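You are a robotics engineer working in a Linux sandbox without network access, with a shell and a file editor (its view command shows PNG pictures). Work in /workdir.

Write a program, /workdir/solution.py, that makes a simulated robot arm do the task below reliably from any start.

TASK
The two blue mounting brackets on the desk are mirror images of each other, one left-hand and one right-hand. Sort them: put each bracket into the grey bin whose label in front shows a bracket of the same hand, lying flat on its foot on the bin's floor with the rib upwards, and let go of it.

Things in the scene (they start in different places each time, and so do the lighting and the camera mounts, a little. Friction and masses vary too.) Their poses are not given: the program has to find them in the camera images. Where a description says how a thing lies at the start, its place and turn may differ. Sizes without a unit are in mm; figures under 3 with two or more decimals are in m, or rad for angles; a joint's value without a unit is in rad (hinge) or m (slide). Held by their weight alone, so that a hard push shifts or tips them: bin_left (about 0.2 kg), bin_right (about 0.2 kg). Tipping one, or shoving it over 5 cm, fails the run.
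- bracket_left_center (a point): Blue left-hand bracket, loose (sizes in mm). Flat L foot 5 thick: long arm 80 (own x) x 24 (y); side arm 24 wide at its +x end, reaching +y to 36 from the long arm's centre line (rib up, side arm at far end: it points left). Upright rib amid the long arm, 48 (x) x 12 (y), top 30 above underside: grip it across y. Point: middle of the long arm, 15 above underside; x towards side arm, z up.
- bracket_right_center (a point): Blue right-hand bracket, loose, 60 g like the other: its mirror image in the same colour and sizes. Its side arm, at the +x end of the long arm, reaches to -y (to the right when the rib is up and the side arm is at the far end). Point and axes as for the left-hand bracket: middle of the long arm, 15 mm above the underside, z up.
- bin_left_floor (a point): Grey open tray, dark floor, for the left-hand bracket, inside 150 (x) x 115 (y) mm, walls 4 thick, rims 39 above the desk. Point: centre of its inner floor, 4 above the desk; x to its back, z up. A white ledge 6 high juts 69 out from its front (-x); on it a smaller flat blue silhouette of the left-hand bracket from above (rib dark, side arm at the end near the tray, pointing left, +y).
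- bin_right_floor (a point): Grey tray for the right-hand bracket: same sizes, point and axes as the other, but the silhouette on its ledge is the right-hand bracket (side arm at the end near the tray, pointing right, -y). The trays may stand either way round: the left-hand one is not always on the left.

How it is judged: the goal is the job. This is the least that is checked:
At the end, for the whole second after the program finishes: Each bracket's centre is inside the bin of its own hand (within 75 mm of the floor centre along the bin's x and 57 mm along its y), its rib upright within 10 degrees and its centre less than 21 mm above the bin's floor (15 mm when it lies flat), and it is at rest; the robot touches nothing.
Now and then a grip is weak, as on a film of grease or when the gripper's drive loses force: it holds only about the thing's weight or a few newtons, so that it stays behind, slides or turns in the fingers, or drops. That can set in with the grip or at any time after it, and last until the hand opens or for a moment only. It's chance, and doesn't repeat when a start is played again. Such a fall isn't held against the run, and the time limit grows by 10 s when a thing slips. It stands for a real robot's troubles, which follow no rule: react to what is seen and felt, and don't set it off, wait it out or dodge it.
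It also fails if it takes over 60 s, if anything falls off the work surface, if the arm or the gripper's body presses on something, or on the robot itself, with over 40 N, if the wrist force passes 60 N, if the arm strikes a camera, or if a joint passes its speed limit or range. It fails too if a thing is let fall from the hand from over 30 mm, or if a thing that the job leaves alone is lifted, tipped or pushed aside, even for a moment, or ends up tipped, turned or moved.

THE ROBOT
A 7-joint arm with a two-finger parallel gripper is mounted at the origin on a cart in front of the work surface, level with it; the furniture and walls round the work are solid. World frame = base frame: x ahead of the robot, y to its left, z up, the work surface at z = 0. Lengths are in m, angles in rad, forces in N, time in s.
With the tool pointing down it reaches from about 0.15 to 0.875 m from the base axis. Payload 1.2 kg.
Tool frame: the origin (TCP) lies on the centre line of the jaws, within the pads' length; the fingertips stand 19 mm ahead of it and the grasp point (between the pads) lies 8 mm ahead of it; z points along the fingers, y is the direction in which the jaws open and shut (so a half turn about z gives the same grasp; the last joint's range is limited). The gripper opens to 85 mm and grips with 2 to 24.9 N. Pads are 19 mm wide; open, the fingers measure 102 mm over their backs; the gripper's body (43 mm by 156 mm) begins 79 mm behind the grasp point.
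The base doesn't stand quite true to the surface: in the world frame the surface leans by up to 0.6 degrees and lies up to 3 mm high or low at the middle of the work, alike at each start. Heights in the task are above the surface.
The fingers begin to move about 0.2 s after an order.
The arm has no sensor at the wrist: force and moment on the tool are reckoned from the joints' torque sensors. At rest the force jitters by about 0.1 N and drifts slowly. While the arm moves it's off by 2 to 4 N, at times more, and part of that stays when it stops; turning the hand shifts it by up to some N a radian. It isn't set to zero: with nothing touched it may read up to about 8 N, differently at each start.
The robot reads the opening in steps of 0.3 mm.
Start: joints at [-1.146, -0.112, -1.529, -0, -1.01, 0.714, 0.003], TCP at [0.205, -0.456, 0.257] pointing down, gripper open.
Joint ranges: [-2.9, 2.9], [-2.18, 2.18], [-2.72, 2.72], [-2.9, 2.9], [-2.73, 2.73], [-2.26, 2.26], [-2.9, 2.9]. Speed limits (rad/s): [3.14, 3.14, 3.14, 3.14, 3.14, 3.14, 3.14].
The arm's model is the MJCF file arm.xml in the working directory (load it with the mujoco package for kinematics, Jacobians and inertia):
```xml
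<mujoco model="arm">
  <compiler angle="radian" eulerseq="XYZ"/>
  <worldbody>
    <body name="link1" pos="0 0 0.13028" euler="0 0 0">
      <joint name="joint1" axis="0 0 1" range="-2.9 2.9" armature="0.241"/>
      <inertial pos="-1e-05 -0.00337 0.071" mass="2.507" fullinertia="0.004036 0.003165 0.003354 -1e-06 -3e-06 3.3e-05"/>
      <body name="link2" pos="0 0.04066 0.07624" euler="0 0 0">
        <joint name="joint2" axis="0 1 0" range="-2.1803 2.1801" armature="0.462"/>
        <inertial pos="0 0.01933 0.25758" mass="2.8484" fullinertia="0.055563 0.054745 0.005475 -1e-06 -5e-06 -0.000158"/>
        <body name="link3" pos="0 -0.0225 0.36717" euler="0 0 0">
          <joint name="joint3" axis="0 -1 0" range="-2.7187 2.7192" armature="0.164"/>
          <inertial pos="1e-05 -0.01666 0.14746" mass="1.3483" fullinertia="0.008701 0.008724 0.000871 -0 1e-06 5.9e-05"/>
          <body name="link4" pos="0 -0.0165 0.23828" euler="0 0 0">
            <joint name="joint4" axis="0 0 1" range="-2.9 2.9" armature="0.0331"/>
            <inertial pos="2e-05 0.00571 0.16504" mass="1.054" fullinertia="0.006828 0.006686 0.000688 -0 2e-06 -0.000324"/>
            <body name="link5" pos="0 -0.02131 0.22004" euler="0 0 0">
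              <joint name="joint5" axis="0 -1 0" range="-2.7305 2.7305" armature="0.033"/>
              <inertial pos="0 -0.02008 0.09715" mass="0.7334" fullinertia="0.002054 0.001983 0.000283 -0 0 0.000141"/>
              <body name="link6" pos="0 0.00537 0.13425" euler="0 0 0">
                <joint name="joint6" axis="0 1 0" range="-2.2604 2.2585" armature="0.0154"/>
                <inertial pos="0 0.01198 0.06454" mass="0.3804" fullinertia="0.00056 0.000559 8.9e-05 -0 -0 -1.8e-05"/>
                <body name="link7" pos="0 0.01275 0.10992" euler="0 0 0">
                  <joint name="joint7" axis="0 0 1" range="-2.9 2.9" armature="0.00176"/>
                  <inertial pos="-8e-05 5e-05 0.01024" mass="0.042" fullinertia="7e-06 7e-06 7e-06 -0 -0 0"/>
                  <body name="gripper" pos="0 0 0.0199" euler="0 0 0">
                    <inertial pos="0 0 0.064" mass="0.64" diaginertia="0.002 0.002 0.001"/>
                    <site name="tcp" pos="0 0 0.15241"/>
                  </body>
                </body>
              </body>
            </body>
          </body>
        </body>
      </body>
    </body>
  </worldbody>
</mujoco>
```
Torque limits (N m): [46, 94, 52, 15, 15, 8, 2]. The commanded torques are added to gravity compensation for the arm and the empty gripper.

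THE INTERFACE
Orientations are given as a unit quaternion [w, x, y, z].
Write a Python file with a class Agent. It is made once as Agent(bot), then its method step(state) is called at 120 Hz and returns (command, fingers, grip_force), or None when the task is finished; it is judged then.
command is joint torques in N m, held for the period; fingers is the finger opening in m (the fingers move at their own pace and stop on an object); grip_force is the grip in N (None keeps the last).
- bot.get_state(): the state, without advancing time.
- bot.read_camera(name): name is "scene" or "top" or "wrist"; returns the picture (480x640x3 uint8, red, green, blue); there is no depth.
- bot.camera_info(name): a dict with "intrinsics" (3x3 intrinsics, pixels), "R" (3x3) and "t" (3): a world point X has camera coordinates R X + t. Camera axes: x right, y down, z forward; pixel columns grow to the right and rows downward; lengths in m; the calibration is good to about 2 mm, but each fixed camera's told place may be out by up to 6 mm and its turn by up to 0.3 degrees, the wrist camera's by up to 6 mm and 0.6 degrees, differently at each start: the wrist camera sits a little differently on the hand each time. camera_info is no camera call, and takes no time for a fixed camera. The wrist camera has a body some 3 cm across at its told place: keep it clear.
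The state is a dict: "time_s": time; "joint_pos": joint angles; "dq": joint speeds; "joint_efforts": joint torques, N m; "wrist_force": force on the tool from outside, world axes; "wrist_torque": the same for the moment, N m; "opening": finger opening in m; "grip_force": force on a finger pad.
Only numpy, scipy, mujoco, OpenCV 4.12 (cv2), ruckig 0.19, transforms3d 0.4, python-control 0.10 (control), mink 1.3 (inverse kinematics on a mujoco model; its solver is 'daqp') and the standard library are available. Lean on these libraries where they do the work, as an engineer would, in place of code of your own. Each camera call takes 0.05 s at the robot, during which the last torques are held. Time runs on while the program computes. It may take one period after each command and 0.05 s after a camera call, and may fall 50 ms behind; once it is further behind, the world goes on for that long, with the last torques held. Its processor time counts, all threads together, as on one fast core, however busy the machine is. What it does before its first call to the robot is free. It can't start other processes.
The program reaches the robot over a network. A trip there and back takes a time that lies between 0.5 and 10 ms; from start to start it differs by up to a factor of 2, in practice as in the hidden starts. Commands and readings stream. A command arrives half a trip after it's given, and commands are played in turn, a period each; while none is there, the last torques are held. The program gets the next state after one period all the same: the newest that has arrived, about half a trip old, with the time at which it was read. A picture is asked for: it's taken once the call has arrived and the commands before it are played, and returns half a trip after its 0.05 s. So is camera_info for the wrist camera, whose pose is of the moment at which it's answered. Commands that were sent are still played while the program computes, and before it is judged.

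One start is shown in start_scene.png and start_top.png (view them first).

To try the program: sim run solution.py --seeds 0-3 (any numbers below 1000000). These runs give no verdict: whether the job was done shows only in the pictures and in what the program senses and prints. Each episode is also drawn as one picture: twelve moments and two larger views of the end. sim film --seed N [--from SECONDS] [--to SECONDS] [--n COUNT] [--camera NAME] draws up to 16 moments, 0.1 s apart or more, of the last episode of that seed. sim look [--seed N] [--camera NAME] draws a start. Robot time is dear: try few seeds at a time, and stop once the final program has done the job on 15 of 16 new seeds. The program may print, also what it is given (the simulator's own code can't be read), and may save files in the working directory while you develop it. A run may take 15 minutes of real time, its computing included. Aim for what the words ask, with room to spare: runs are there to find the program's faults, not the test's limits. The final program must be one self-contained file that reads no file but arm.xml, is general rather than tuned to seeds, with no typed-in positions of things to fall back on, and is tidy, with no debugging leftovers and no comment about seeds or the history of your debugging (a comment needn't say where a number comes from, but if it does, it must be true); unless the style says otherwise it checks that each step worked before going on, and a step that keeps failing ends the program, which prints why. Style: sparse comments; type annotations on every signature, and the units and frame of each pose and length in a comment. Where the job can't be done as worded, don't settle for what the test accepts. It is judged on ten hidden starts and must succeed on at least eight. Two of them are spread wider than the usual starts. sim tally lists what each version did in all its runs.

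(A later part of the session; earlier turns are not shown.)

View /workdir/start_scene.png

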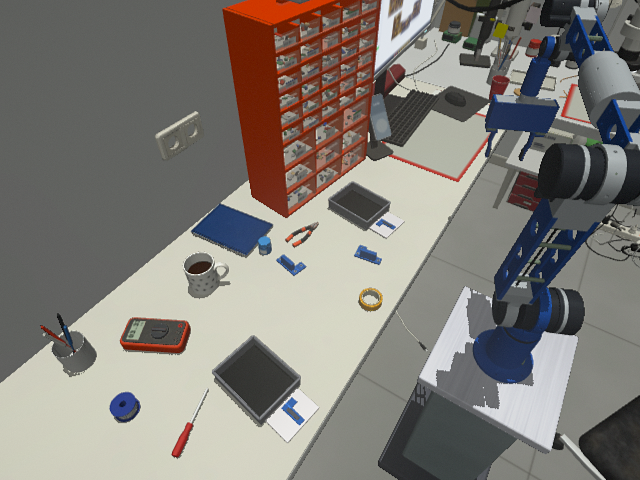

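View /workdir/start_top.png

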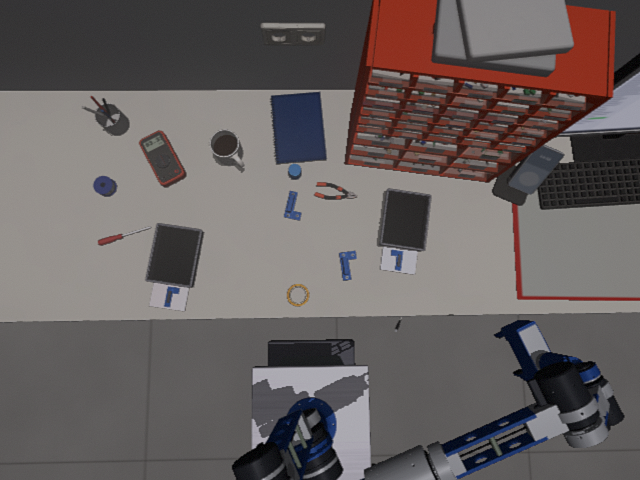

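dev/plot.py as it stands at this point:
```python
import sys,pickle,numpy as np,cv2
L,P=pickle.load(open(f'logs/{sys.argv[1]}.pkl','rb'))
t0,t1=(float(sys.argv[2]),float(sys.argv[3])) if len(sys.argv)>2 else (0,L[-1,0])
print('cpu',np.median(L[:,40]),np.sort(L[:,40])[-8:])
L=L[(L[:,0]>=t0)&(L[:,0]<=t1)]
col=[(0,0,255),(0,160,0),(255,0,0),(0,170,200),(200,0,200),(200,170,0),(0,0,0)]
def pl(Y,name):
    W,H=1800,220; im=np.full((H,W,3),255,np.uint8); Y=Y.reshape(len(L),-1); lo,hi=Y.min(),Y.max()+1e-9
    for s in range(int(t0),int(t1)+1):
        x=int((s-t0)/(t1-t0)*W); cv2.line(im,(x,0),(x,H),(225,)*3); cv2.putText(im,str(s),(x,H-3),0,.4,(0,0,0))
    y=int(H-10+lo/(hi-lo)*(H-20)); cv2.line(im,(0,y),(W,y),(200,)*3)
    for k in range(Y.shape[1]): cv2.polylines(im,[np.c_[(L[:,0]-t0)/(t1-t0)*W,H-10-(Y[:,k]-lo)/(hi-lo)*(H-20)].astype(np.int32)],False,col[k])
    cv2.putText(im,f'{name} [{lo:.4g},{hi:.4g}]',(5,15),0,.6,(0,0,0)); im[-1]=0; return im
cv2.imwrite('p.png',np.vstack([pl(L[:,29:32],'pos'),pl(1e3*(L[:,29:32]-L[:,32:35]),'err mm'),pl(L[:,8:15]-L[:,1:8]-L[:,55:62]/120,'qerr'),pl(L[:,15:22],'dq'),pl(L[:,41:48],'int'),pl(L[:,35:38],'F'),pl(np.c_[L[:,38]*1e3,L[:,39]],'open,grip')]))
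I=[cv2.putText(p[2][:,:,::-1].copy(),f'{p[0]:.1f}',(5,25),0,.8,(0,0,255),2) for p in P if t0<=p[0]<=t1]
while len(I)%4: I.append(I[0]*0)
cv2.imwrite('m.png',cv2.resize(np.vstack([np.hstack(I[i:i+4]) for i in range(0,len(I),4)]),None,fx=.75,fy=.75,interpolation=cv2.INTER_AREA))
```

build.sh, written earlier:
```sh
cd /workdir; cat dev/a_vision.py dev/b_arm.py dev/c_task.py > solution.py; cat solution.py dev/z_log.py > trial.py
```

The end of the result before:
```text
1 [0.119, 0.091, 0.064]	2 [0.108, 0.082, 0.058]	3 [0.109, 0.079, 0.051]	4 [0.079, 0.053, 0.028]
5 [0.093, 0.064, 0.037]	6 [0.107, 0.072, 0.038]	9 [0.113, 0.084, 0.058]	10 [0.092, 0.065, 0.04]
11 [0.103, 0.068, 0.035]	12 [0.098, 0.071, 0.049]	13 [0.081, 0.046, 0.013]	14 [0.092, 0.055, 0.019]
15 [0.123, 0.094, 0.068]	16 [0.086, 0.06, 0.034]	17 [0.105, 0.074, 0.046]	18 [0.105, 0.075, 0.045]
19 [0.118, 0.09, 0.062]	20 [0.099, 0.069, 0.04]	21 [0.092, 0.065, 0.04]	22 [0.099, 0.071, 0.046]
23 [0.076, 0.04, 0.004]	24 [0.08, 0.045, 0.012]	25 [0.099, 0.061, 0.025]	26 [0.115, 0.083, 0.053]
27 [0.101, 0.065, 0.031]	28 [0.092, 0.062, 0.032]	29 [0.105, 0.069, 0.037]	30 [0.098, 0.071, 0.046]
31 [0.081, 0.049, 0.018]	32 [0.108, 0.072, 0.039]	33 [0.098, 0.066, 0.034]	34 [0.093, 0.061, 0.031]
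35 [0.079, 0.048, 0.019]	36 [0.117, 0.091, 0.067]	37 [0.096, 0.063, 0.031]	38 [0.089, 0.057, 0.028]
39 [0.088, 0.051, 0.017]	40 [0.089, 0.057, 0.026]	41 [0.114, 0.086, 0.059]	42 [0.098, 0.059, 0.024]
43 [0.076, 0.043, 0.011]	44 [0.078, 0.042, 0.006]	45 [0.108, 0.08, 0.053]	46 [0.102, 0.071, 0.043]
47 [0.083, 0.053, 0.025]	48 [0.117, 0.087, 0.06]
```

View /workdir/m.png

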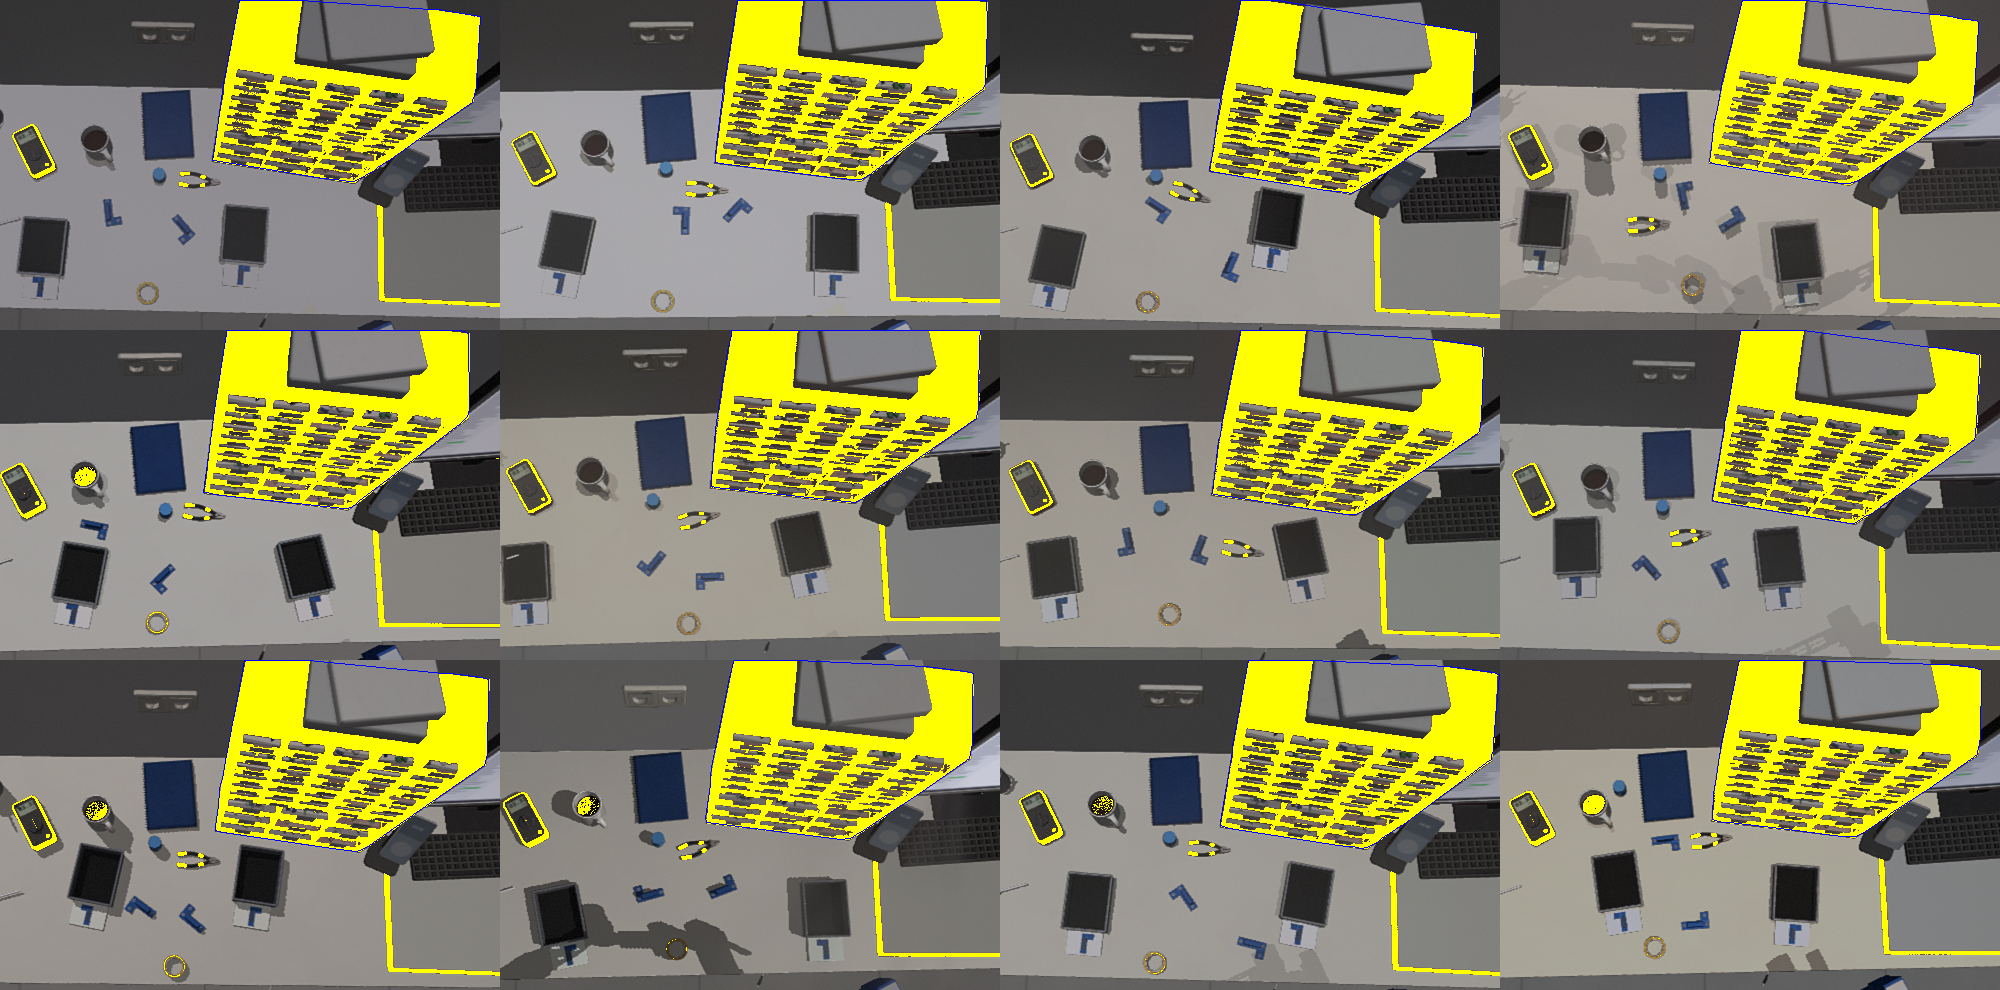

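```bash
cd /workdir; cat > dev/y_drop.py <<'E'

_Logged=Agent
class Agent(_Logged):
    def __init__(s,bot): s._n=0; s._done=[]; s._t=None; super().__init__(bot)
    def carry(s,h):
        if not s._done: s._done.append(h); s._t=s._b.t+0.1
        yield from super().carry(h)
    def set_down(s,h):
        if h not in s._done:
            s._done.append(h); a=s.arm; p=a.pose.copy(); p[:3]+=rot_z(s.trays[h].yaw)@[-0.042,0,-0.022]
            yield from a.move(p); a.fingers=AJAR; print('  FORCED LEAN'); yield from a.wait(0.8); raise Setback('forced')
        yield from super().set_down(h)
    def step(s,st):
        r=super().step(st)
        if s._t and st['time_s']>s._t: s._t=None; s._n=8; print('  FORCED DROP',st['time_s'])
        if r and s._n>0: s._n-=1; return r[0],0.025,r[2]
        return r
E
sh dev/build.sh; cat trial.py dev/y_drop.py > trial_drop.py; sim run trial_drop.py --seeds 21,28
```

```text
seed 21: ran (36.11 s, 0.29 s of it while the program computed)
  peaks (forces smoothed over 0.04 s; joint_speed as a share of its limit): {'wrist_N': 4.07, 'joint_speed': 0.71}
  printed:
      2.8 wrist 1 (array([ 0.4488, -0.1688,  0.    ]), 2.74, 0.957, 'tray margin', -0.466)
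      4.6 wrist 1 (array([ 0.4486, -0.1731,  0.    ]), 2.74, 0.95, 'tray margin', -0.471)
      shifts [0.0028 0.0013 0.    ] [-0.0047 -0.0055  0.    ] clear [0.187, 0.105]
      5.1 wrist 1 (array([ 0.4459, -0.17  ,  0.    ]), 2.74, 0.959, 'tray margin', -0.462)
      held 0.992
      FORCED DROP 8.5083
    9.2 s, left-hand bracket: it fell on the way.
      10.9 wrist 1 (array([ 0.4455, -0.1389, -0.    ]), 2.78, 0.944, 'tray margin', -0.432)
      11.9 wrist 1 (array([ 0.4454, -0.1383,  0.    ]), 2.77, 0.948, 'tray margin', -0.431)
      13.0 wrist 1 (array([ 0.4455, -0.1384,  0.    ]), 2.78, 0.956, 'tray margin', -0.432)
      free [ 0.4452 -0.1378 -0.0031] 2.78 [0.0453 0.0243] 0.959
      held 0.992
      21.1 let go z 0.0355 ref 0.0350
      23.1 wrist 1 (array([0.4482, 0.3241, 0.004 ]), 2.97, 0.98, 'tray margin', 0.021)
      24.7 wrist -1 (array([0.6136, 0.0429, 0.    ]), -2.13, 0.941, 'tray margin', -0.334)
      held 0.997
      FORCED LEAN
    31.1 s, right-hand bracket: forced.
      33.0 wrist -1 (array([ 0.5576, -0.3066,  0.004 ]), 2.96, 0.974, 'tray margin', 0.009)
      33.7 wrist -1 (array([ 0.5578, -0.3066,  0.004 ]), 2.96, 0.975, 'tray margin', 0.009)
      34.6 wrist -1 (array([ 0.5579, -0.3068,  0.004 ]), 2.96, 0.977, 'tray margin', 0.009)
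      free [ 0.5579 -0.3069  0.005 ] 2.96 [0.0076 0.0181] 0.976
    Both brackets lie in their trays.
    log 7
seed 28: ran (46.41 s, 0.35 s of it while the program computed)
  peaks (forces smoothed over 0.04 s; joint_speed as a share of its limit): {'wrist_N': 4.4, 'joint_speed': 0.57}
  printed:
      2.6 wrist 1 (array([0.4857, 0.0242, 0.    ]), 2.31, 0.907, 'tray margin', -0.205)
      4.4 wrist 1 (array([0.4875, 0.0175, 0.    ]), 2.3, 0.922, 'tray margin', -0.211)
      shifts [ 0.0047 -0.0015  0.    ] [ 0.0017 -0.0074  0.    ] clear [0.203, 0.286]
      4.9 wrist 1 (array([0.4834, 0.0193, 0.    ]), 2.32, 0.92, 'tray margin', -0.203)
      held 0.987
      FORCED DROP 8.3417
    9.0 s, left-hand bracket: it fell on the way.
      11.0 wrist 1 (array([0.5067, 0.0749, 0.    ]), 2.62, 0.922, 'tray margin', -0.139)
      11.8 wrist 1 (array([0.5079, 0.0734, 0.    ]), 2.61, 0.912, 'tray margin', -0.14)
      12.8 wrist 1 (array([0.5068, 0.0738, 0.    ]), 2.6, 0.922, 'tray margin', -0.139)
      free [ 0.5064  0.0742 -0.0083] 2.61 [0.0424 0.0378] 0.953
      held 0.990
      20.0 let go z 0.0371 ref 0.0366
      22.1 wrist 1 (array([0.5085, 0.2451, 0.004 ]), 2.95, 0.969, 'tray margin', 0.018)
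      23.8 wrist -1 (array([0.6352, 0.2176, 0.    ]), -1.81, 0.91, 'tray margin', -0.551)
      held 0.992
      FORCED LEAN
    31.9 s, right-hand bracket: forced.
      34.0 wrist -1 (array([ 0.4561, -0.3903,  0.004 ]), -3.05, 0.928, 'tray margin', -0.01)
      34.7 wrist -1 (array([ 0.4562, -0.3887,  0.004 ]), -3.07, 0.928, 'tray margin', -0.01)
      35.6 wrist -1 (array([ 0.4611, -0.3912,  0.004 ]), -3.02, 0.895, 'tray margin', -0.005)
      free [ 0.4587 -0.3915  0.0149] -3.03 [0.0548 0.3082] 0.926
      held 0.975
      42.8 let go z 0.0373 ref 0.0368
      44.9 wrist -1 (array([ 0.4901, -0.3857,  0.004 ]), -2.96, 0.978, 'tray margin', 0.022)
    Both brackets lie in their trays.
    log 8
seed 21 drawn, picture: /workdir/pics/film_10_21.png
seed 28 drawn, picture: /workdir/pics/film_10_28.png
2 run
```

View /workdir/pics/film_10_28.png

```bash
cd /workdir; python dev/plot.py 8 22 46; cat solution.py
```

View /workdir/m.png

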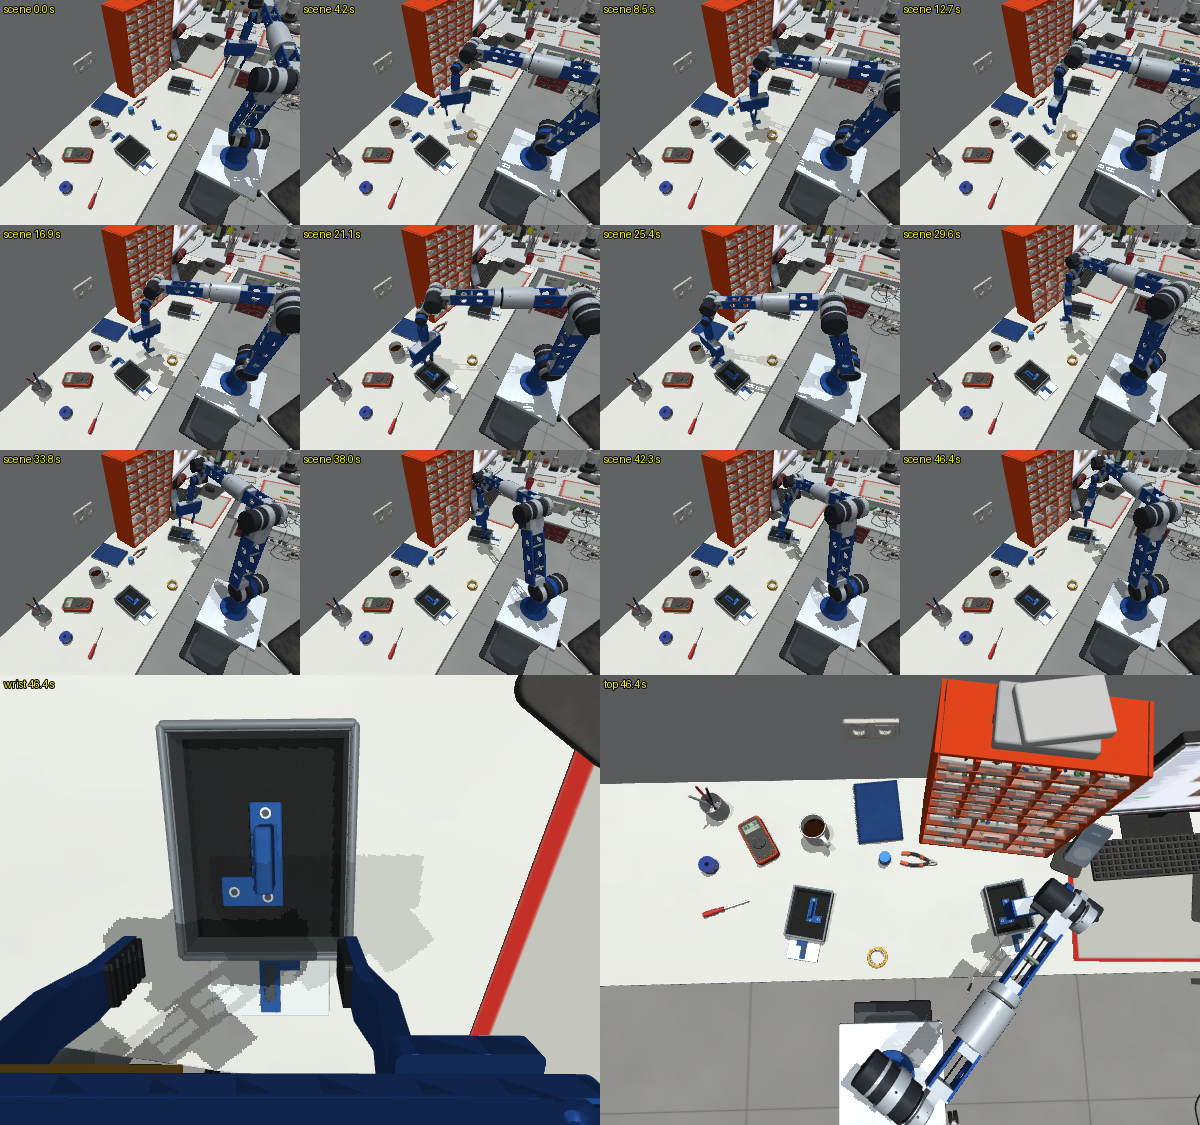

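```text
cpu 0.0 [0.02664506 0.02772446 0.02913445 0.02939116 0.03107222 0.12796222
 0.1550623  0.26239147]
"""Sorts two mirror-image brackets into the trays labelled with their hand.

Lengths are in m, angles in rad, forces in N and times in s. Poses are in the world (base) frame
unless a comment names another. A hand is +1 for left and -1 for right: the sign of the side arm's y.
"""
from __future__ import annotations

import itertools
from collections.abc import Callable, Generator
from dataclasses import dataclass, replace
from typing import Any

import cv2
import mink
import mujoco
import numpy as np
import ruckig
from scipy.optimize import minimize
from scipy.spatial.transform import Rotation

Array = np.ndarray
Steps = Generator[None, None, Any]  # yields once per control period

HAND_NAMES = {1: "left-hand", -1: "right-hand"}

# Left-hand bracket as boxes (low corner, high corner); m, bracket frame: origin on the underside
# amid the long arm, x towards the side arm, z along the rib.
BRACKET_BOXES = (
    ((-0.040, -0.012, 0.0), (0.040, 0.012, 0.005)),
    ((0.016, 0.012, 0.0), (0.040, 0.036, 0.005)),
    ((-0.024, -0.006, 0.005), (0.024, 0.006, 0.030)),
)
BRACKET_CORNERS = np.array([list(itertools.product(*zip(*box))) for box in BRACKET_BOXES]).reshape(-1, 3)
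RIB_WIDTH = 0.012  # m

TRAY_INSIDE = np.array([0.150, 0.115])  # m, tray x and y
TRAY_FLOOR, TRAY_RIM = 0.004, 0.039  # m above the desk
LEDGE_X, LEDGE_HALF_WIDTH, LEDGE_TOP = (-0.150, -0.081), 0.045, 0.006  # m, tray frame


class Failure(Exception):
    """A step that cannot be made to work; ends the program."""


class Setback(Exception):
    """A failed attempt, after which the bracket is looked for again."""


def wrap(angle: float) -> float:
    return (angle + np.pi) % (2 * np.pi) - np.pi


def rot_z(yaw: float) -> Array:
    c, s = np.cos(yaw), np.sin(yaw)
    return np.array([[c, -s, 0.0], [s, c, 0.0], [0.0, 0.0, 1.0]])


def leaning(yaw: float, lean: Array) -> Array:
    """The rotation by `yaw` about z followed by the level rotation vector `lean` (x, y); rad, world."""
    return Rotation.from_rotvec([*lean, 0.0]).as_matrix() @ rot_z(yaw)


def yaw_and_lean(rotation: Array) -> tuple[float, Array]:
    """The inverse of `leaning`."""
    swing, _ = Rotation.align_vectors(rotation[:, 2], [0.0, 0.0, 1.0])
    twist = swing.as_matrix().T @ rotation
    return float(np.arctan2(twist[1, 0], twist[0, 0])), swing.as_rotvec()[:2]


@dataclass
class Bracket:
    hand: int
    position: Array  # m, world: origin of the bracket frame
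    rotation: Array  # bracket frame to world
    match: float = 0.0  # overlap of its silhouette with the picture, 0 to 1

    @property
    def yaw(self) -> float:
        return yaw_and_lean(self.rotation)[0]

    @property
    def lean(self) -> Array:
        return yaw_and_lean(self.rotation)[1]

    @property
    def lies_flat(self) -> bool:
        return bool(np.linalg.norm(self.lean) < 0.01 and self.position[2] < TRAY_FLOOR + 0.002)

    def corners(self) -> Array:
        """Corners of its boxes; m, world."""
        return (BRACKET_CORNERS * [1, self.hand, 1]) @ self.rotation.T + self.position


@dataclass
class Tray:
    centre: Array  # m, world: on the desk under the middle of the floor
    yaw: float  # rad, world: direction from the label to the back

    def local(self, points: Array) -> Array:
        """World points in the tray frame; m."""
        return (points - self.centre) @ rot_z(self.yaw)

    def margin(self, points: Array) -> float:
        """How far (m) the world points all stay inside the walls; negative if one is outside."""
        return float((TRAY_INSIDE / 2 - np.abs(self.local(points)[..., :2])).min())

    def on_ledge(self, points: Array) -> Array:
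        x, y, _ = self.local(points).T
        return (LEDGE_X[0] < x) & (x < LEDGE_X[1]) & (np.abs(y) < LEDGE_HALF_WIDTH)


class View:
    """A picture with its camera; `shift` (m, world) corrects the camera's told place."""

    def __init__(self, image: Array, info: dict[str, Any], shift: Array) -> None:
        self.image = image
        self.intrinsics = np.asarray(info["intrinsics"])
        self.rotation = np.asarray(info["R"])  # world to camera
        self.origin = -self.rotation.T @ np.asarray(info["t"]) + shift  # m, world
        sample = image[::8, ::8].reshape(-1, 3)
        lightness = sample.min(axis=1)
        desk = np.median(sample[lightness >= np.percentile(lightness, 75)], axis=0)
        red, green, blue = cv2.split(cv2.transform(image.astype(np.float32), np.diag(160 / desk)))
        self.red = ((red > 1.25 * green + 8) & (red > 1.25 * blue + 8)).astype(np.uint8)
        self.blueness = (blue - red - 7) / (blue + red + 1) * (blue > green)

    def blue(self, level: float = 0.13) -> Array:
        return (self.blueness > level).astype(np.uint8)

    def project(self, points: Array) -> Array:
        """Pixels of world points (m)."""
        rays = (points - self.origin) @ (self.intrinsics @ self.rotation).T
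        return rays[:, :2] / rays[:, 2:]

    def on_plane(self, pixels: Array, z: float) -> Array:
        """World points (m) where the pixels' rays meet the height z (m)."""
        pixels = pixels.reshape(-1, 2)
        rays = np.c_[pixels, np.ones(len(pixels))] @ np.linalg.inv(self.intrinsics @ self.rotation).T
        return self.origin + rays * ((z - self.origin[2]) / rays[:, 2:])

    def area(self, outline: Array, z: float) -> float:
        """Area (m^2) inside a pixel outline, taken at the height z (m)."""
        return cv2.contourArea(self.on_plane(outline, z)[:, :2].astype(np.float32))


def outlines(mask: Array) -> list[Array]:
    found, _ = cv2.findContours(mask.astype(np.uint8), cv2.RETR_EXTERNAL, cv2.CHAIN_APPROX_SIMPLE)
    return [outline for outline in found if cv2.contourArea(outline) > 40]


def read_label(blue_points: Array, tray: Tray) -> int:
    """The hand that the blue points (m, world) show on the tray's ledge, or 0 if they show none."""
    x, y, _ = tray.local(blue_points[tray.on_ledge(blue_points)]).T
    if len(x) < 30 or np.ptp(x) < 0.03:
        return 0
    side_arm = x > x.max() - 0.3 * np.ptp(x)
    offset = y[side_arm].mean() - y[~side_arm].mean()  # m, tray y
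    return int(np.sign(offset)) if abs(offset) > 0.003 else 0


def find_trays(view: View) -> dict[int, Tray]:
    """Dark rectangles of the trays' size with a label at one end, by hand."""
    grey = cv2.medianBlur(view.image.max(axis=2), 3)
    blue_points = view.on_plane(np.argwhere(view.blue())[:, ::-1], LEDGE_TOP)
    best: dict[int, tuple[float, Tray]] = {}
    for level in np.percentile(grey, 85) * np.arange(0.14, 0.7, 0.035):
        dark = cv2.morphologyEx((grey < level).astype(np.uint8), cv2.MORPH_OPEN, np.ones((5, 5)))
        for outline in outlines(dark):
            centre, size, degrees = cv2.minAreaRect(view.on_plane(outline, TRAY_RIM)[:, :2].astype(np.float32))
            misfit = np.abs(sorted(size, reverse=True) - TRAY_INSIDE).sum()  # m
            if misfit > 0.04 or view.area(outline, TRAY_RIM) < 0.85 * size[0] * size[1]:
                continue
            axis = np.radians(degrees + (90 if size[1] > size[0] else 0))
            for yaw in (axis, axis + np.pi):
                tray = Tray(np.array([*centre, 0.0]), wrap(yaw))
                hand = read_label(blue_points, tray)
                if hand and (hand not in best or misfit < best[hand][0]):
                    best[hand] = misfit, tray
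    return {hand: tray for hand, (_, tray) in best.items()}


def find_cabinet(view: View) -> Array:
    """A convex outline (m, world x and y) that covers the footprint of the tall red cabinet."""
    red = cv2.morphologyEx(view.red, cv2.MORPH_CLOSE, np.ones((5, 5)))
    patches = outlines(red)
    if not patches:
        raise Failure("the cabinet is not in the top picture")
    return cv2.convexHull(view.on_plane(max(patches, key=cv2.contourArea), 0.0)[:, :2].astype(np.float32))


def descend(cost: Callable[[Array], float], start: Array, steps: list[float], calls: int) -> tuple[Array, float]:
    simplex = start + np.vstack([np.zeros(len(steps)), np.diag(steps)])
    fit = minimize(cost, start, method="Nelder-Mead", options={"initial_simplex": simplex, "maxfev": calls})
    return fit.x, float(fit.fun)


class Blob:
    """One blue patch of a picture, to which bracket silhouettes are fitted."""

    SIZE = 160  # pixels along the side of the resampled patch

    def __init__(self, view: View, outline: Array) -> None:
        self.view = view
        x, y, width, height = cv2.boundingRect(outline)
        side = int(1.5 * max(width, height))
        self.corner = np.array([x + (width - side) // 2, y + (height - side) // 2])
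        self.scale = self.SIZE / side
        patch = np.zeros((side, side), np.uint8)
        cv2.drawContours(patch, [outline - self.corner], 0, 255, cv2.FILLED)
        self.centroid = cv2.findNonZero(patch).reshape(-1, 2).mean(axis=0) + self.corner
        self.place = view.on_plane(self.centroid, 0.01)[0]  # m, world, if it lies on the desk
        self.mask = cv2.resize(patch, (self.SIZE, self.SIZE), interpolation=cv2.INTER_LINEAR)

    def overlap(self, bracket: Bracket) -> float:
        pixels = (self.view.project(bracket.corners()) - self.corner + 0.5) * self.scale - 0.5
        drawn = np.zeros_like(self.mask)
        for box in np.round(pixels * 16).astype(np.int32).reshape(-1, 8, 2):
            cv2.fillConvexPoly(drawn, cv2.convexHull(box), 255, cv2.LINE_8, 4)
        return cv2.sumElems(cv2.min(drawn, self.mask))[0] / cv2.sumElems(cv2.max(drawn, self.mask))[0]

    def fit_flat(self, hand: int, z: float) -> Bracket:
        """The best-matching bracket of this hand lying on its foot at the height z (m)."""
        middle = self.view.on_plane(self.centroid, z + 0.008)[0]  # m, world
        offset = np.array([0.006, 0.005 * hand, 0.008])  # m, bracket frame: the silhouette's middle

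        def bracket(p: Array) -> Bracket:
            rotation = rot_z(p[2])
            return Bracket(hand, middle + [p[0], p[1], 0.0] - rotation @ offset, rotation)

        def cost(p: Array) -> float:
            return 1 - self.overlap(bracket(p))

        start = min((np.array([0, 0, yaw]) for yaw in np.radians(np.arange(0, 360, 12))), key=cost)
        best, misfit = descend(cost, start, [0.003, 0.003, 0.1], 80)
        return replace(bracket(best), match=1 - misfit)


def blobs(view: View) -> list[Blob]:
    """Blue patches of about a bracket's size, cut at several levels because glare pales the blue."""
    return [Blob(view, outline) for level in (0.05, 0.12, 0.2) for outline in outlines(view.blue(level))
            if 0.0014 < view.area(outline, 0.01) < 0.0055]


def fit_leaning(seen: list[Blob], flat: Bracket) -> Bracket:
    """The pose, free in all six axes, that best explains one bracket seen from several places."""
    pivot = np.array([0.0, 0.0, 0.012])  # m, bracket frame
    # Least-squares meeting point of the rays through the patches' middles; m, world.
    rays = [(blob.view.origin, blob.place - blob.view.origin) for blob in seen]
    across = [np.eye(3) - np.outer(ray, ray) / (ray @ ray) for _, ray in rays]
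    middle = np.linalg.solve(sum(across), sum(a @ origin for a, (origin, _) in zip(across, rays)))

    def bracket(p: Array) -> Bracket:
        rotation = Rotation.from_rotvec(p[3:]).as_matrix() @ flat.rotation
        return Bracket(flat.hand, p[:3] - rotation @ pivot, rotation)

    def cost(p: Array) -> float:
        candidate = bracket(p)
        return 1 - sum(blob.overlap(candidate) for blob in seen) / len(seen)

    centre = middle - flat.rotation @ [0.005, 0.004 * flat.hand, 0.0]
    leans = [(0.0, 0.0), (0.5, 0.0), (-0.5, 0.0), (0.0, 0.5), (0.0, -0.5)]
    steps = [0.003, 0.003, 0.006, 0.2, 0.2, 0.1]
    fits = [descend(cost, np.array([*centre, *lean, 0.0]), steps, 150) for lean in leans]
    best, misfit = descend(cost, min(fits, key=lambda fit: fit[1])[0], steps, 300)
    return replace(bracket(best), match=1 - misfit)


def held_overlap(before: View, after: View, bracket: Bracket) -> float:
    """How alike (0 to 1) a gripped bracket looks in two wrist pictures; `bracket` is its pose in the first."""
    zone = np.zeros_like(before.red)
    for box in before.project(bracket.corners()).astype(np.int32).reshape(-1, 8, 2):
        cv2.fillConvexPoly(zone, cv2.convexHull(box), 1)
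    zone = cv2.dilate(zone, np.ones((21, 21)))
    both, either = before.blue() & after.blue() & zone, (before.blue() | after.blue()) & zone
    return cv2.countNonZero(both) / max(1, cv2.countNonZero(either))


DT = 1 / 120  # s
POINTING_DOWN = np.diag([-1.0, 1.0, -1.0])  # tool frame to world at yaw 0: the camera is on the +x side


def tool_rotation(pose: Array) -> Array:
    """Tool frame to world, for a pose [x, y, z (m, TCP), yaw, lean about x, lean about y (rad)], world."""
    return leaning(pose[3], pose[4:]) @ POINTING_DOWN


class Arm:
    """Follows straight tool paths with computed torques. Poses are as for `tool_rotation`."""

    STIFFNESS = np.array([400.0, 400, 400, 500, 500, 600, 900])  # 1/s^2
    DAMPING = np.array([30.0, 30, 30, 30, 30, 32, 36])  # 1/s
    BLEND_RATE = np.array([3.0, 8, 8, 4, 8, 8, 8])  # 1/s
    INTEGRAL_RATE = 3.0  # 1/s
    INTEGRAL_LIMIT = np.array([2.5, 6, 5, 1.2, 1.2, 0.8, 0.2])  # N m
    DRY_FRICTION = np.array([0.7, 2.8, 2.1, 0.15, 0.24, 0.15, 0.028])  # N m
    VISCOUS_FRICTION = np.array([1.0, 1.0, 1.2, 0.5, 0.6, 0.55, 0.2])  # N m s/rad
    TORQUE_LIMIT = np.array([46.0, 94, 52, 15, 15, 8, 2])  # N m

    def __init__(self) -> None:
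        self.model = mujoco.MjModel.from_xml_path("arm.xml")
        self.model.opt.gravity[:] = 0  # the robot compensates it
        self.data = mujoco.MjData(self.model)
        self.reference = mink.Configuration(self.model)
        self.tool_task = mink.FrameTask("tcp", "site", position_cost=1.0, orientation_cost=0.3)
        self.posture_task = mink.PostureTask(self.model, cost=np.array([0, 0, 0, 1, 1, 0, 0]) * 0.002, gain=0.02)
        self.limits = [mink.ConfigurationLimit(self.model, min_distance_from_limits=0.08)]
        self.integral = np.zeros(7)  # N m
        self.dq_ref = np.zeros(7)  # rad/s
        self.force = np.zeros(3)  # N, world, smoothed
        self.fingers = 0.085  # m, ordered opening

    def start(self, state: dict[str, Any]) -> None:
        self.q_motor = np.array(state["joint_pos"])
        self.sense(state)
        self.reference.update(state["joint_pos"])
        self.posture_task.set_target(np.array(state["joint_pos"]))
        self.force = np.array(state["wrist_force"])
        yaw, lean = yaw_and_lean(self.rotation @ POINTING_DOWN)
        self.pose = np.array([*self.position, yaw, *lean])  # the pose being followed

    def sense(self, state: dict[str, Any]) -> None:
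        self.state = state
        self.data.qpos[:], self.data.qvel[:] = state["joint_pos"], state["dq"]
        mujoco.mj_forward(self.model, self.data)
        self.position = self.data.site_xpos[0].copy()  # m, world: measured TCP
< truncated lines 328-401 >
... self.move(self.at_height(max(self.pose[2], self.position[2] - 0.0005)))
        return stopped

    def at_height(self, z: float) -> Array:
        """The present pose with the TCP at the height z (m, world)."""
        return np.array([*self.pose[:2], z, *self.pose[3:]])


GRIP_POINT = np.array([0.003, 0.0, 0.034])  # m, bracket frame: the TCP, over the centre of mass
FINGERTIP = 0.019  # m, tool z
VIEW_HEIGHT = 0.16  # m, TCP above the desk
VIEW_SETBACK = 0.02  # m, TCP short of the thing looked at, which then shows clear of the fingers
CARRY_HEIGHT = 0.103  # m, TCP above the desk: the foot passes 0.03 over the rims
PLACE_POINT = np.array([-0.013, 0.0, TRAY_FLOOR + GRIP_POINT[2]])  # m, tray frame: TCP; keeps the camera over the tray
OPEN, AJAR = 0.085, 0.032  # m, finger openings
GRIP_FORCE = 22.0  # N
# The wrist camera and the corners of the gripper's body as circles (x, y, radius); m, world axes at yaw 0.
HAND_OUTLINE = np.array([[0.070, -0.024, 0.021], [0.0, 0.070, 0.023], [0.0, -0.070, 0.023]])
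WRIST_TURN = 2.65  # rad, greatest yaw away from the arm's own direction
MATCH_TOP, MATCH_WRIST = 0.72, 0.82  # least silhouette overlaps
MAX_LEAN, MAX_HAND_LEAN = 0.9, 0.45  # rad: of a bracket that can still be picked, and of the hand
ATTEMPTS = 4


def azimuth(point: Array) -> float:
    return float(np.arctan2(point[1], point[0]))


class Agent:
    def __init__(self, bot: Any) -> None:
        self.bot = bot
        self.arm = Arm()
        self.trays: dict[int, Tray] = {}
        self.brackets: dict[int, Bracket] = {}  # as last seen or let go
        self.cabinet = np.zeros((0, 2), np.float32)  # m, world x and y
        self.top_shift = np.zeros(3)  # m, world: error of the top camera's told place
        self.wrist_shift = np.zeros(3)  # m, tool frame: error of the wrist camera's told place
        self.arm.start(bot.get_state())
        self.home = self.arm.pose.copy()
        self.script = self.run()

    def step(self, state: dict[str, Any]) -> tuple[Array, float, float] | None:
        self.arm.sense(state)
        try:
            next(self.script)
        except StopIteration:
            return None
        return self.arm.torques(), self.arm.fingers, GRIP_FORCE

    def run(self) -> Steps:
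        try:
            yield from self.survey()
            order = sorted(self.brackets, key=lambda hand: self.brackets[hand].position[0])
            yield from self.calibrate(order[0])
            for hand in order:
                yield from self.sort(hand)
            print("Both brackets lie in their trays.")
        except Failure as failure:
            print(f"Giving up: {failure}.")
        yield from self.arm.wait(0.2)

    def sort(self, hand: int) -> Steps:
        bracket = yield from self.inspect(hand, disturbed=False)
        for _ in range(ATTEMPTS):
            disturbed = False
            try:
                yield from self.pick(bracket)
                yield from self.carry(hand)
                yield from self.set_down(hand)
            except Setback as setback:
                print(f"{self.arm.state['time_s']:.1f} s, {HAND_NAMES[hand]} bracket: {setback}.")
                disturbed = True
            yield from self.withdraw()
            bracket = yield from self.inspect(hand, disturbed)
            if bracket.lies_flat and self.trays[hand].margin(bracket.corners()) > -0.008:
                return
        raise Failure(f"the {HAND_NAMES[hand]} bracket is not in its tray after {ATTEMPTS} attempts")

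    # Seeing

    def top_view(self) -> View:
        return View(self.bot.read_camera("top"), self.bot.camera_info("top"), self.top_shift)

    def wrist_view(self) -> View:
        """A wrist picture in which the blue of the fingers is blanked."""
        info = self.bot.camera_info("wrist")
        view = View(self.bot.read_camera("wrist"), info, self.arm.rotation @ self.wrist_shift)
        inner = self.arm.state["opening"] / 2 - 0.012  # m, tool y
        tips = np.array([[-0.018, y, FINGERTIP] for y in (inner, -inner)]) @ self.arm.rotation.T + self.arm.position
        (left, row), (right, _) = view.project(tips).astype(int)
        view.blueness[row:, :left] = view.blueness[row:, right:] = 0
        return view

    def support(self, point: Array) -> float:
        """Height (m) of what a bracket lying flat at the world point rests on."""
        return TRAY_FLOOR if any(tray.margin(point) > 0 for tray in self.trays.values()) else 0.0

    def best_flat(self, candidates: list[Blob], hand: int) -> tuple[Blob, Bracket] | None:
        fits = [(blob, blob.fit_flat(hand, self.support(blob.place))) for blob in candidates]
        return max(fits, key=lambda fit: fit[1].match, default=None)

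    def spot_from_top(self, view: View, hand: int) -> Bracket | None:
        fit = self.best_flat(blobs(view), hand)
        return fit[1] if fit and fit[1].match > MATCH_TOP else None

    def spot_from_wrist(self, hand: int) -> tuple[Blob, Bracket] | None:
        """The patch most like this bracket near where it is thought to be."""
        own, other = self.brackets[hand].position, self.brackets[-hand].position
        near = [blob for blob in blobs(self.wrist_view())
                if np.linalg.norm((blob.place - own)[:2]) < 0.15 and np.linalg.norm((blob.place - other)[:2]) > 0.02]
        return self.best_flat(near, hand)

    def survey(self) -> Steps:
        for _ in range(3):
            yield from self.arm.wait(0.25)
            view = self.top_view()
            self.cabinet = find_cabinet(view)
            self.trays = find_trays(view)
            self.brackets = {hand: found for hand in HAND_NAMES if (found := self.spot_from_top(view, hand))}
            if len(self.trays) == len(self.brackets) == 2:
                return
        raise Failure(f"the top picture shows {len(self.trays)} of 2 trays and {len(self.brackets)} of 2 brackets")

    def calibrate(self, hand: int) -> Steps:
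        """Finds both cameras' level offsets by looking at one bracket with the hand turned two ways."""
        rough = self.brackets[hand]
        grip_yaw = self.choose_yaw(rough.position, rough.yaw)
        places, rotations = [], []
        for yaw in (self.choose_yaw(rough.position, grip_yaw + np.pi / 2), grip_yaw):
            yield from self.hover(rough.position, yaw)
            fit = self.spot_from_wrist(hand)
            if not fit or fit[1].match < MATCH_WRIST:
                print("The wrist camera has no clear view to calibrate on; using the told camera places.")
                return
            places.append(fit[1].position)
            rotations.append(self.arm.rotation)
        self.wrist_shift[:2] = np.linalg.solve((rotations[0] - rotations[1])[:2, :2], (places[1] - places[0])[:2])
        self.top_shift[:2] = (places[1] + rotations[1] @ self.wrist_shift - rough.position)[:2]
        self.cabinet += self.top_shift[:2].astype(np.float32)
        for tray in self.trays.values():
            tray.centre += self.top_shift
        for bracket in self.brackets.values():
            bracket.position += self.top_shift

    def inspect(self, hand: int, disturbed: bool) -> Steps:
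        """Returns the bracket's pose, measured with the wrist camera."""
        bracket = None
        if not disturbed:
            bracket = yield from self.inspect_flat(hand)
        if bracket is None:
            bracket = yield from self.inspect_freely(hand)
        if bracket is None:
            yield from self.arm.move(self.home)
            yield from self.arm.settle()
            if rough := self.spot_from_top(self.top_view(), hand):
                self.brackets[hand] = rough
                bracket = yield from self.inspect_freely(hand)
        if bracket is None:
            raise Failure(f"the {HAND_NAMES[hand]} bracket is nowhere to be seen with its rib upwards")
        self.brackets[hand] = bracket
        return bracket

    def inspect_flat(self, hand: int) -> Steps:
        """One look; returns None unless the bracket lies flat about where it is expected."""
        expected = self.brackets[hand]
        yield from self.hover(expected.position, self.choose_yaw(expected.position, expected.yaw))
        fit = self.spot_from_wrist(hand)
        if fit and fit[1].match > MATCH_WRIST and np.linalg.norm(fit[1].position - expected.position) < 0.015:
            return fit[1]
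        return None

    def inspect_freely(self, hand: int) -> Steps:
        """Finds a bracket that may have fallen and be leaning, and looks at it from two places; None if unclear."""
        fits = []
        for inward in (0.015, -0.015, 0.05):  # m, towards the robot
            place = self.brackets[hand].position
            outward = azimuth(place)
            yield from self.hover(place - rot_z(outward) @ [inward, 0.0, 0.0], outward)
            fit = self.spot_from_wrist(hand)
            if not fit:
                return None
            fits.append(fit)
            self.brackets[hand] = fit[1]
        seen, flats = zip(*fits[1:])
        free = fit_leaning(list(seen), flats[0])
        if free.match < MATCH_WRIST - 0.04 or np.linalg.norm(free.lean) > MAX_LEAN:
            return None
        if np.linalg.norm(free.lean) < 0.2 and free.position[2] < 0.016:
            return flats[0]
        return free

    # Moving

    def clearance(self, point: Array, yaw: float) -> float:
        """Level distance (m) from the hand, pointing down over the world point, to the cabinet."""
        centres = point[:2] + HAND_OUTLINE[:, :2] @ rot_z(yaw)[:2, :2].T
        outside = [-cv2.pointPolygonTest(self.cabinet, tuple(centre), True) for centre in centres]
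        return float((outside - HAND_OUTLINE[:, 2]).min())

    def choose_yaw(self, point: Array, axis: float) -> float:
        """Of the two hand yaws along `axis` (rad, world), the one that is clear of the cabinet and turns less."""
        outward = azimuth(point)
        yaws = [outward + turn for turn in (wrap(axis - outward), wrap(axis + np.pi - outward))
                if abs(turn) < WRIST_TURN]
        return max(yaws, key=lambda yaw: (min(self.clearance(point, yaw), 0.02), -abs(yaw - outward)))

    def hover(self, point: Array, yaw: float) -> Steps:
        """Brings the open hand to where its camera sees the world point (m), or as near as the cabinet allows."""
        point = point - rot_z(yaw) @ [VIEW_SETBACK, 0.0, 0.0]
        inward = -rot_z(azimuth(point))[:, 0]
        while self.clearance(point, yaw) < 0.01 and point[0] > 0.3:
            point = point + 0.005 * inward
        self.arm.fingers = OPEN
        yield from self.arm.wait(0.05)
        yield from self.arm.move(np.array([*point[:2], VIEW_HEIGHT, yaw, 0.0, 0.0]))
        yield from self.arm.wait_until(lambda: self.arm.state["opening"] > OPEN - 0.003, 1.0)
        yield from self.arm.settle(0.004)

    def dropped(self) -> bool:
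        return self.arm.state["opening"] < RIB_WIDTH - 0.004

    def grip_is_weak(self) -> bool:
        return self.dropped() or self.arm.state["grip_force"] < 0.7 * GRIP_FORCE

    def pick(self, bracket: Bracket) -> Steps:
        """Grips the rib and lifts the bracket; puts it back if the grip does not hold."""
        arm = self.arm
        point = bracket.position + bracket.rotation @ GRIP_POINT  # m, world
        yaw = self.choose_yaw(point, bracket.yaw)
        if self.clearance(point, yaw) < 0:
            raise Failure(f"the {HAND_NAMES[bracket.hand]} bracket is too near the cabinet for the hand")
        lean = bracket.lean / max(1.0, np.linalg.norm(bracket.lean) / MAX_HAND_LEAN)
        grip = np.array([*point, yaw, *lean])
        above = grip + np.r_[0.03 * leaning(yaw, lean)[:, 2], np.zeros(3)]

        arm.fingers = AJAR
        yield from arm.wait(0.05)
        if abs(yaw - arm.pose[3]) > 0.2 or np.linalg.norm((above - arm.pose)[:2]) > 0.035:
            yield from arm.move(np.array([*above[:2], VIEW_HEIGHT, *above[3:]]))
        yield from arm.move(above, 0.25)
        yield from arm.wait_until(lambda: arm.state["opening"] < AJAR + 0.002, 1.0)
        yield from arm.settle()
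        if (yield from arm.feel_down(grip, 0.05, 5.0)) and arm.position[2] > grip[2] + 0.006:
            raise Setback("the fingers met something on the way down")

        arm.fingers = 0.0
        yield from arm.wait_until(lambda: arm.state["opening"] < RIB_WIDTH + 0.002, 1.0)
        yield from arm.wait(0.15)
        if abs(arm.state["opening"] - RIB_WIDTH) > 0.003:
            yield from self.let_go()
            raise Setback("the fingers did not close on the rib")

        before = self.wrist_view()
        grip = arm.pose.copy()
        yield from arm.wait(0.05)
        slipped = yield from arm.move(arm.at_height(max(CARRY_HEIGHT, grip[2] + 0.05)), 0.15, self.grip_is_weak)
        if not slipped:
            yield from arm.wait(0.05)
            slipped = held_overlap(before, self.wrist_view(), bracket) < 0.88 or self.grip_is_weak()
        if slipped:
            yield from arm.wait(0.05)
            yield from arm.feel_down(grip, 0.05, 4.0, self.dropped)
            yield from self.let_go()
            raise Setback("it slipped on being lifted")

    def carry(self, hand: int) -> Steps:
        arm, tray = self.arm, self.trays[hand]
        over = tray.centre + rot_z(tray.yaw) @ PLACE_POINT  # m, world
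        goals = [np.array([*over[:2], CARRY_HEIGHT, self.choose_yaw(over, tray.yaw), 0.0, 0.0])]
        # The tall clutter stands at the back of the desk: leave it behind before turning.
        if arm.pose[0] > tray.centre[0] + 0.06:
            goals.insert(0, arm.pose - [0.05, 0.0, 0.0, 0.0, 0.0, 0.0])
        for goal in goals:
            lost = yield from arm.move(goal, 0.3, self.dropped)
            self.brackets[hand] = Bracket(hand, np.array([*arm.pose[:2], 0.0]), rot_z(arm.pose[3]))
            if lost:
                raise Setback("it fell on the way")

    def set_down(self, hand: int) -> Steps:
        arm, floor = self.arm, PLACE_POINT[2]
        yield from arm.settle(0.004)
        if not (yield from arm.feel_down(arm.at_height(floor + 0.012), 0.1, 8.0, self.dropped)):
            yield from arm.wait(0.1)
            yield from arm.feel_down(arm.at_height(floor - 0.009), 0.025, 4.0, self.dropped)
        if self.dropped():
            raise Setback("it fell into the tray")
        if arm.position[2] > floor + 0.028:
            raise Failure(f"the {HAND_NAMES[hand]} bracket meets something high above its tray's floor")
        yield from self.let_go()

    def let_go(self) -> Steps:
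        self.arm.fingers = AJAR
        if not (yield from self.arm.wait_until(lambda: self.arm.state["opening"] > AJAR - 0.004, 1.5)):
            raise Failure("the fingers do not open")

    def withdraw(self) -> Steps:
        arm = self.arm
        if np.linalg.norm(arm.pose[4:]) > 0.05:
            yield from arm.move(arm.pose + np.r_[-0.03 * arm.rotation[:, 2], np.zeros(3)], 0.1)
        yield from arm.move(arm.at_height(VIEW_HEIGHT), 0.25)
```

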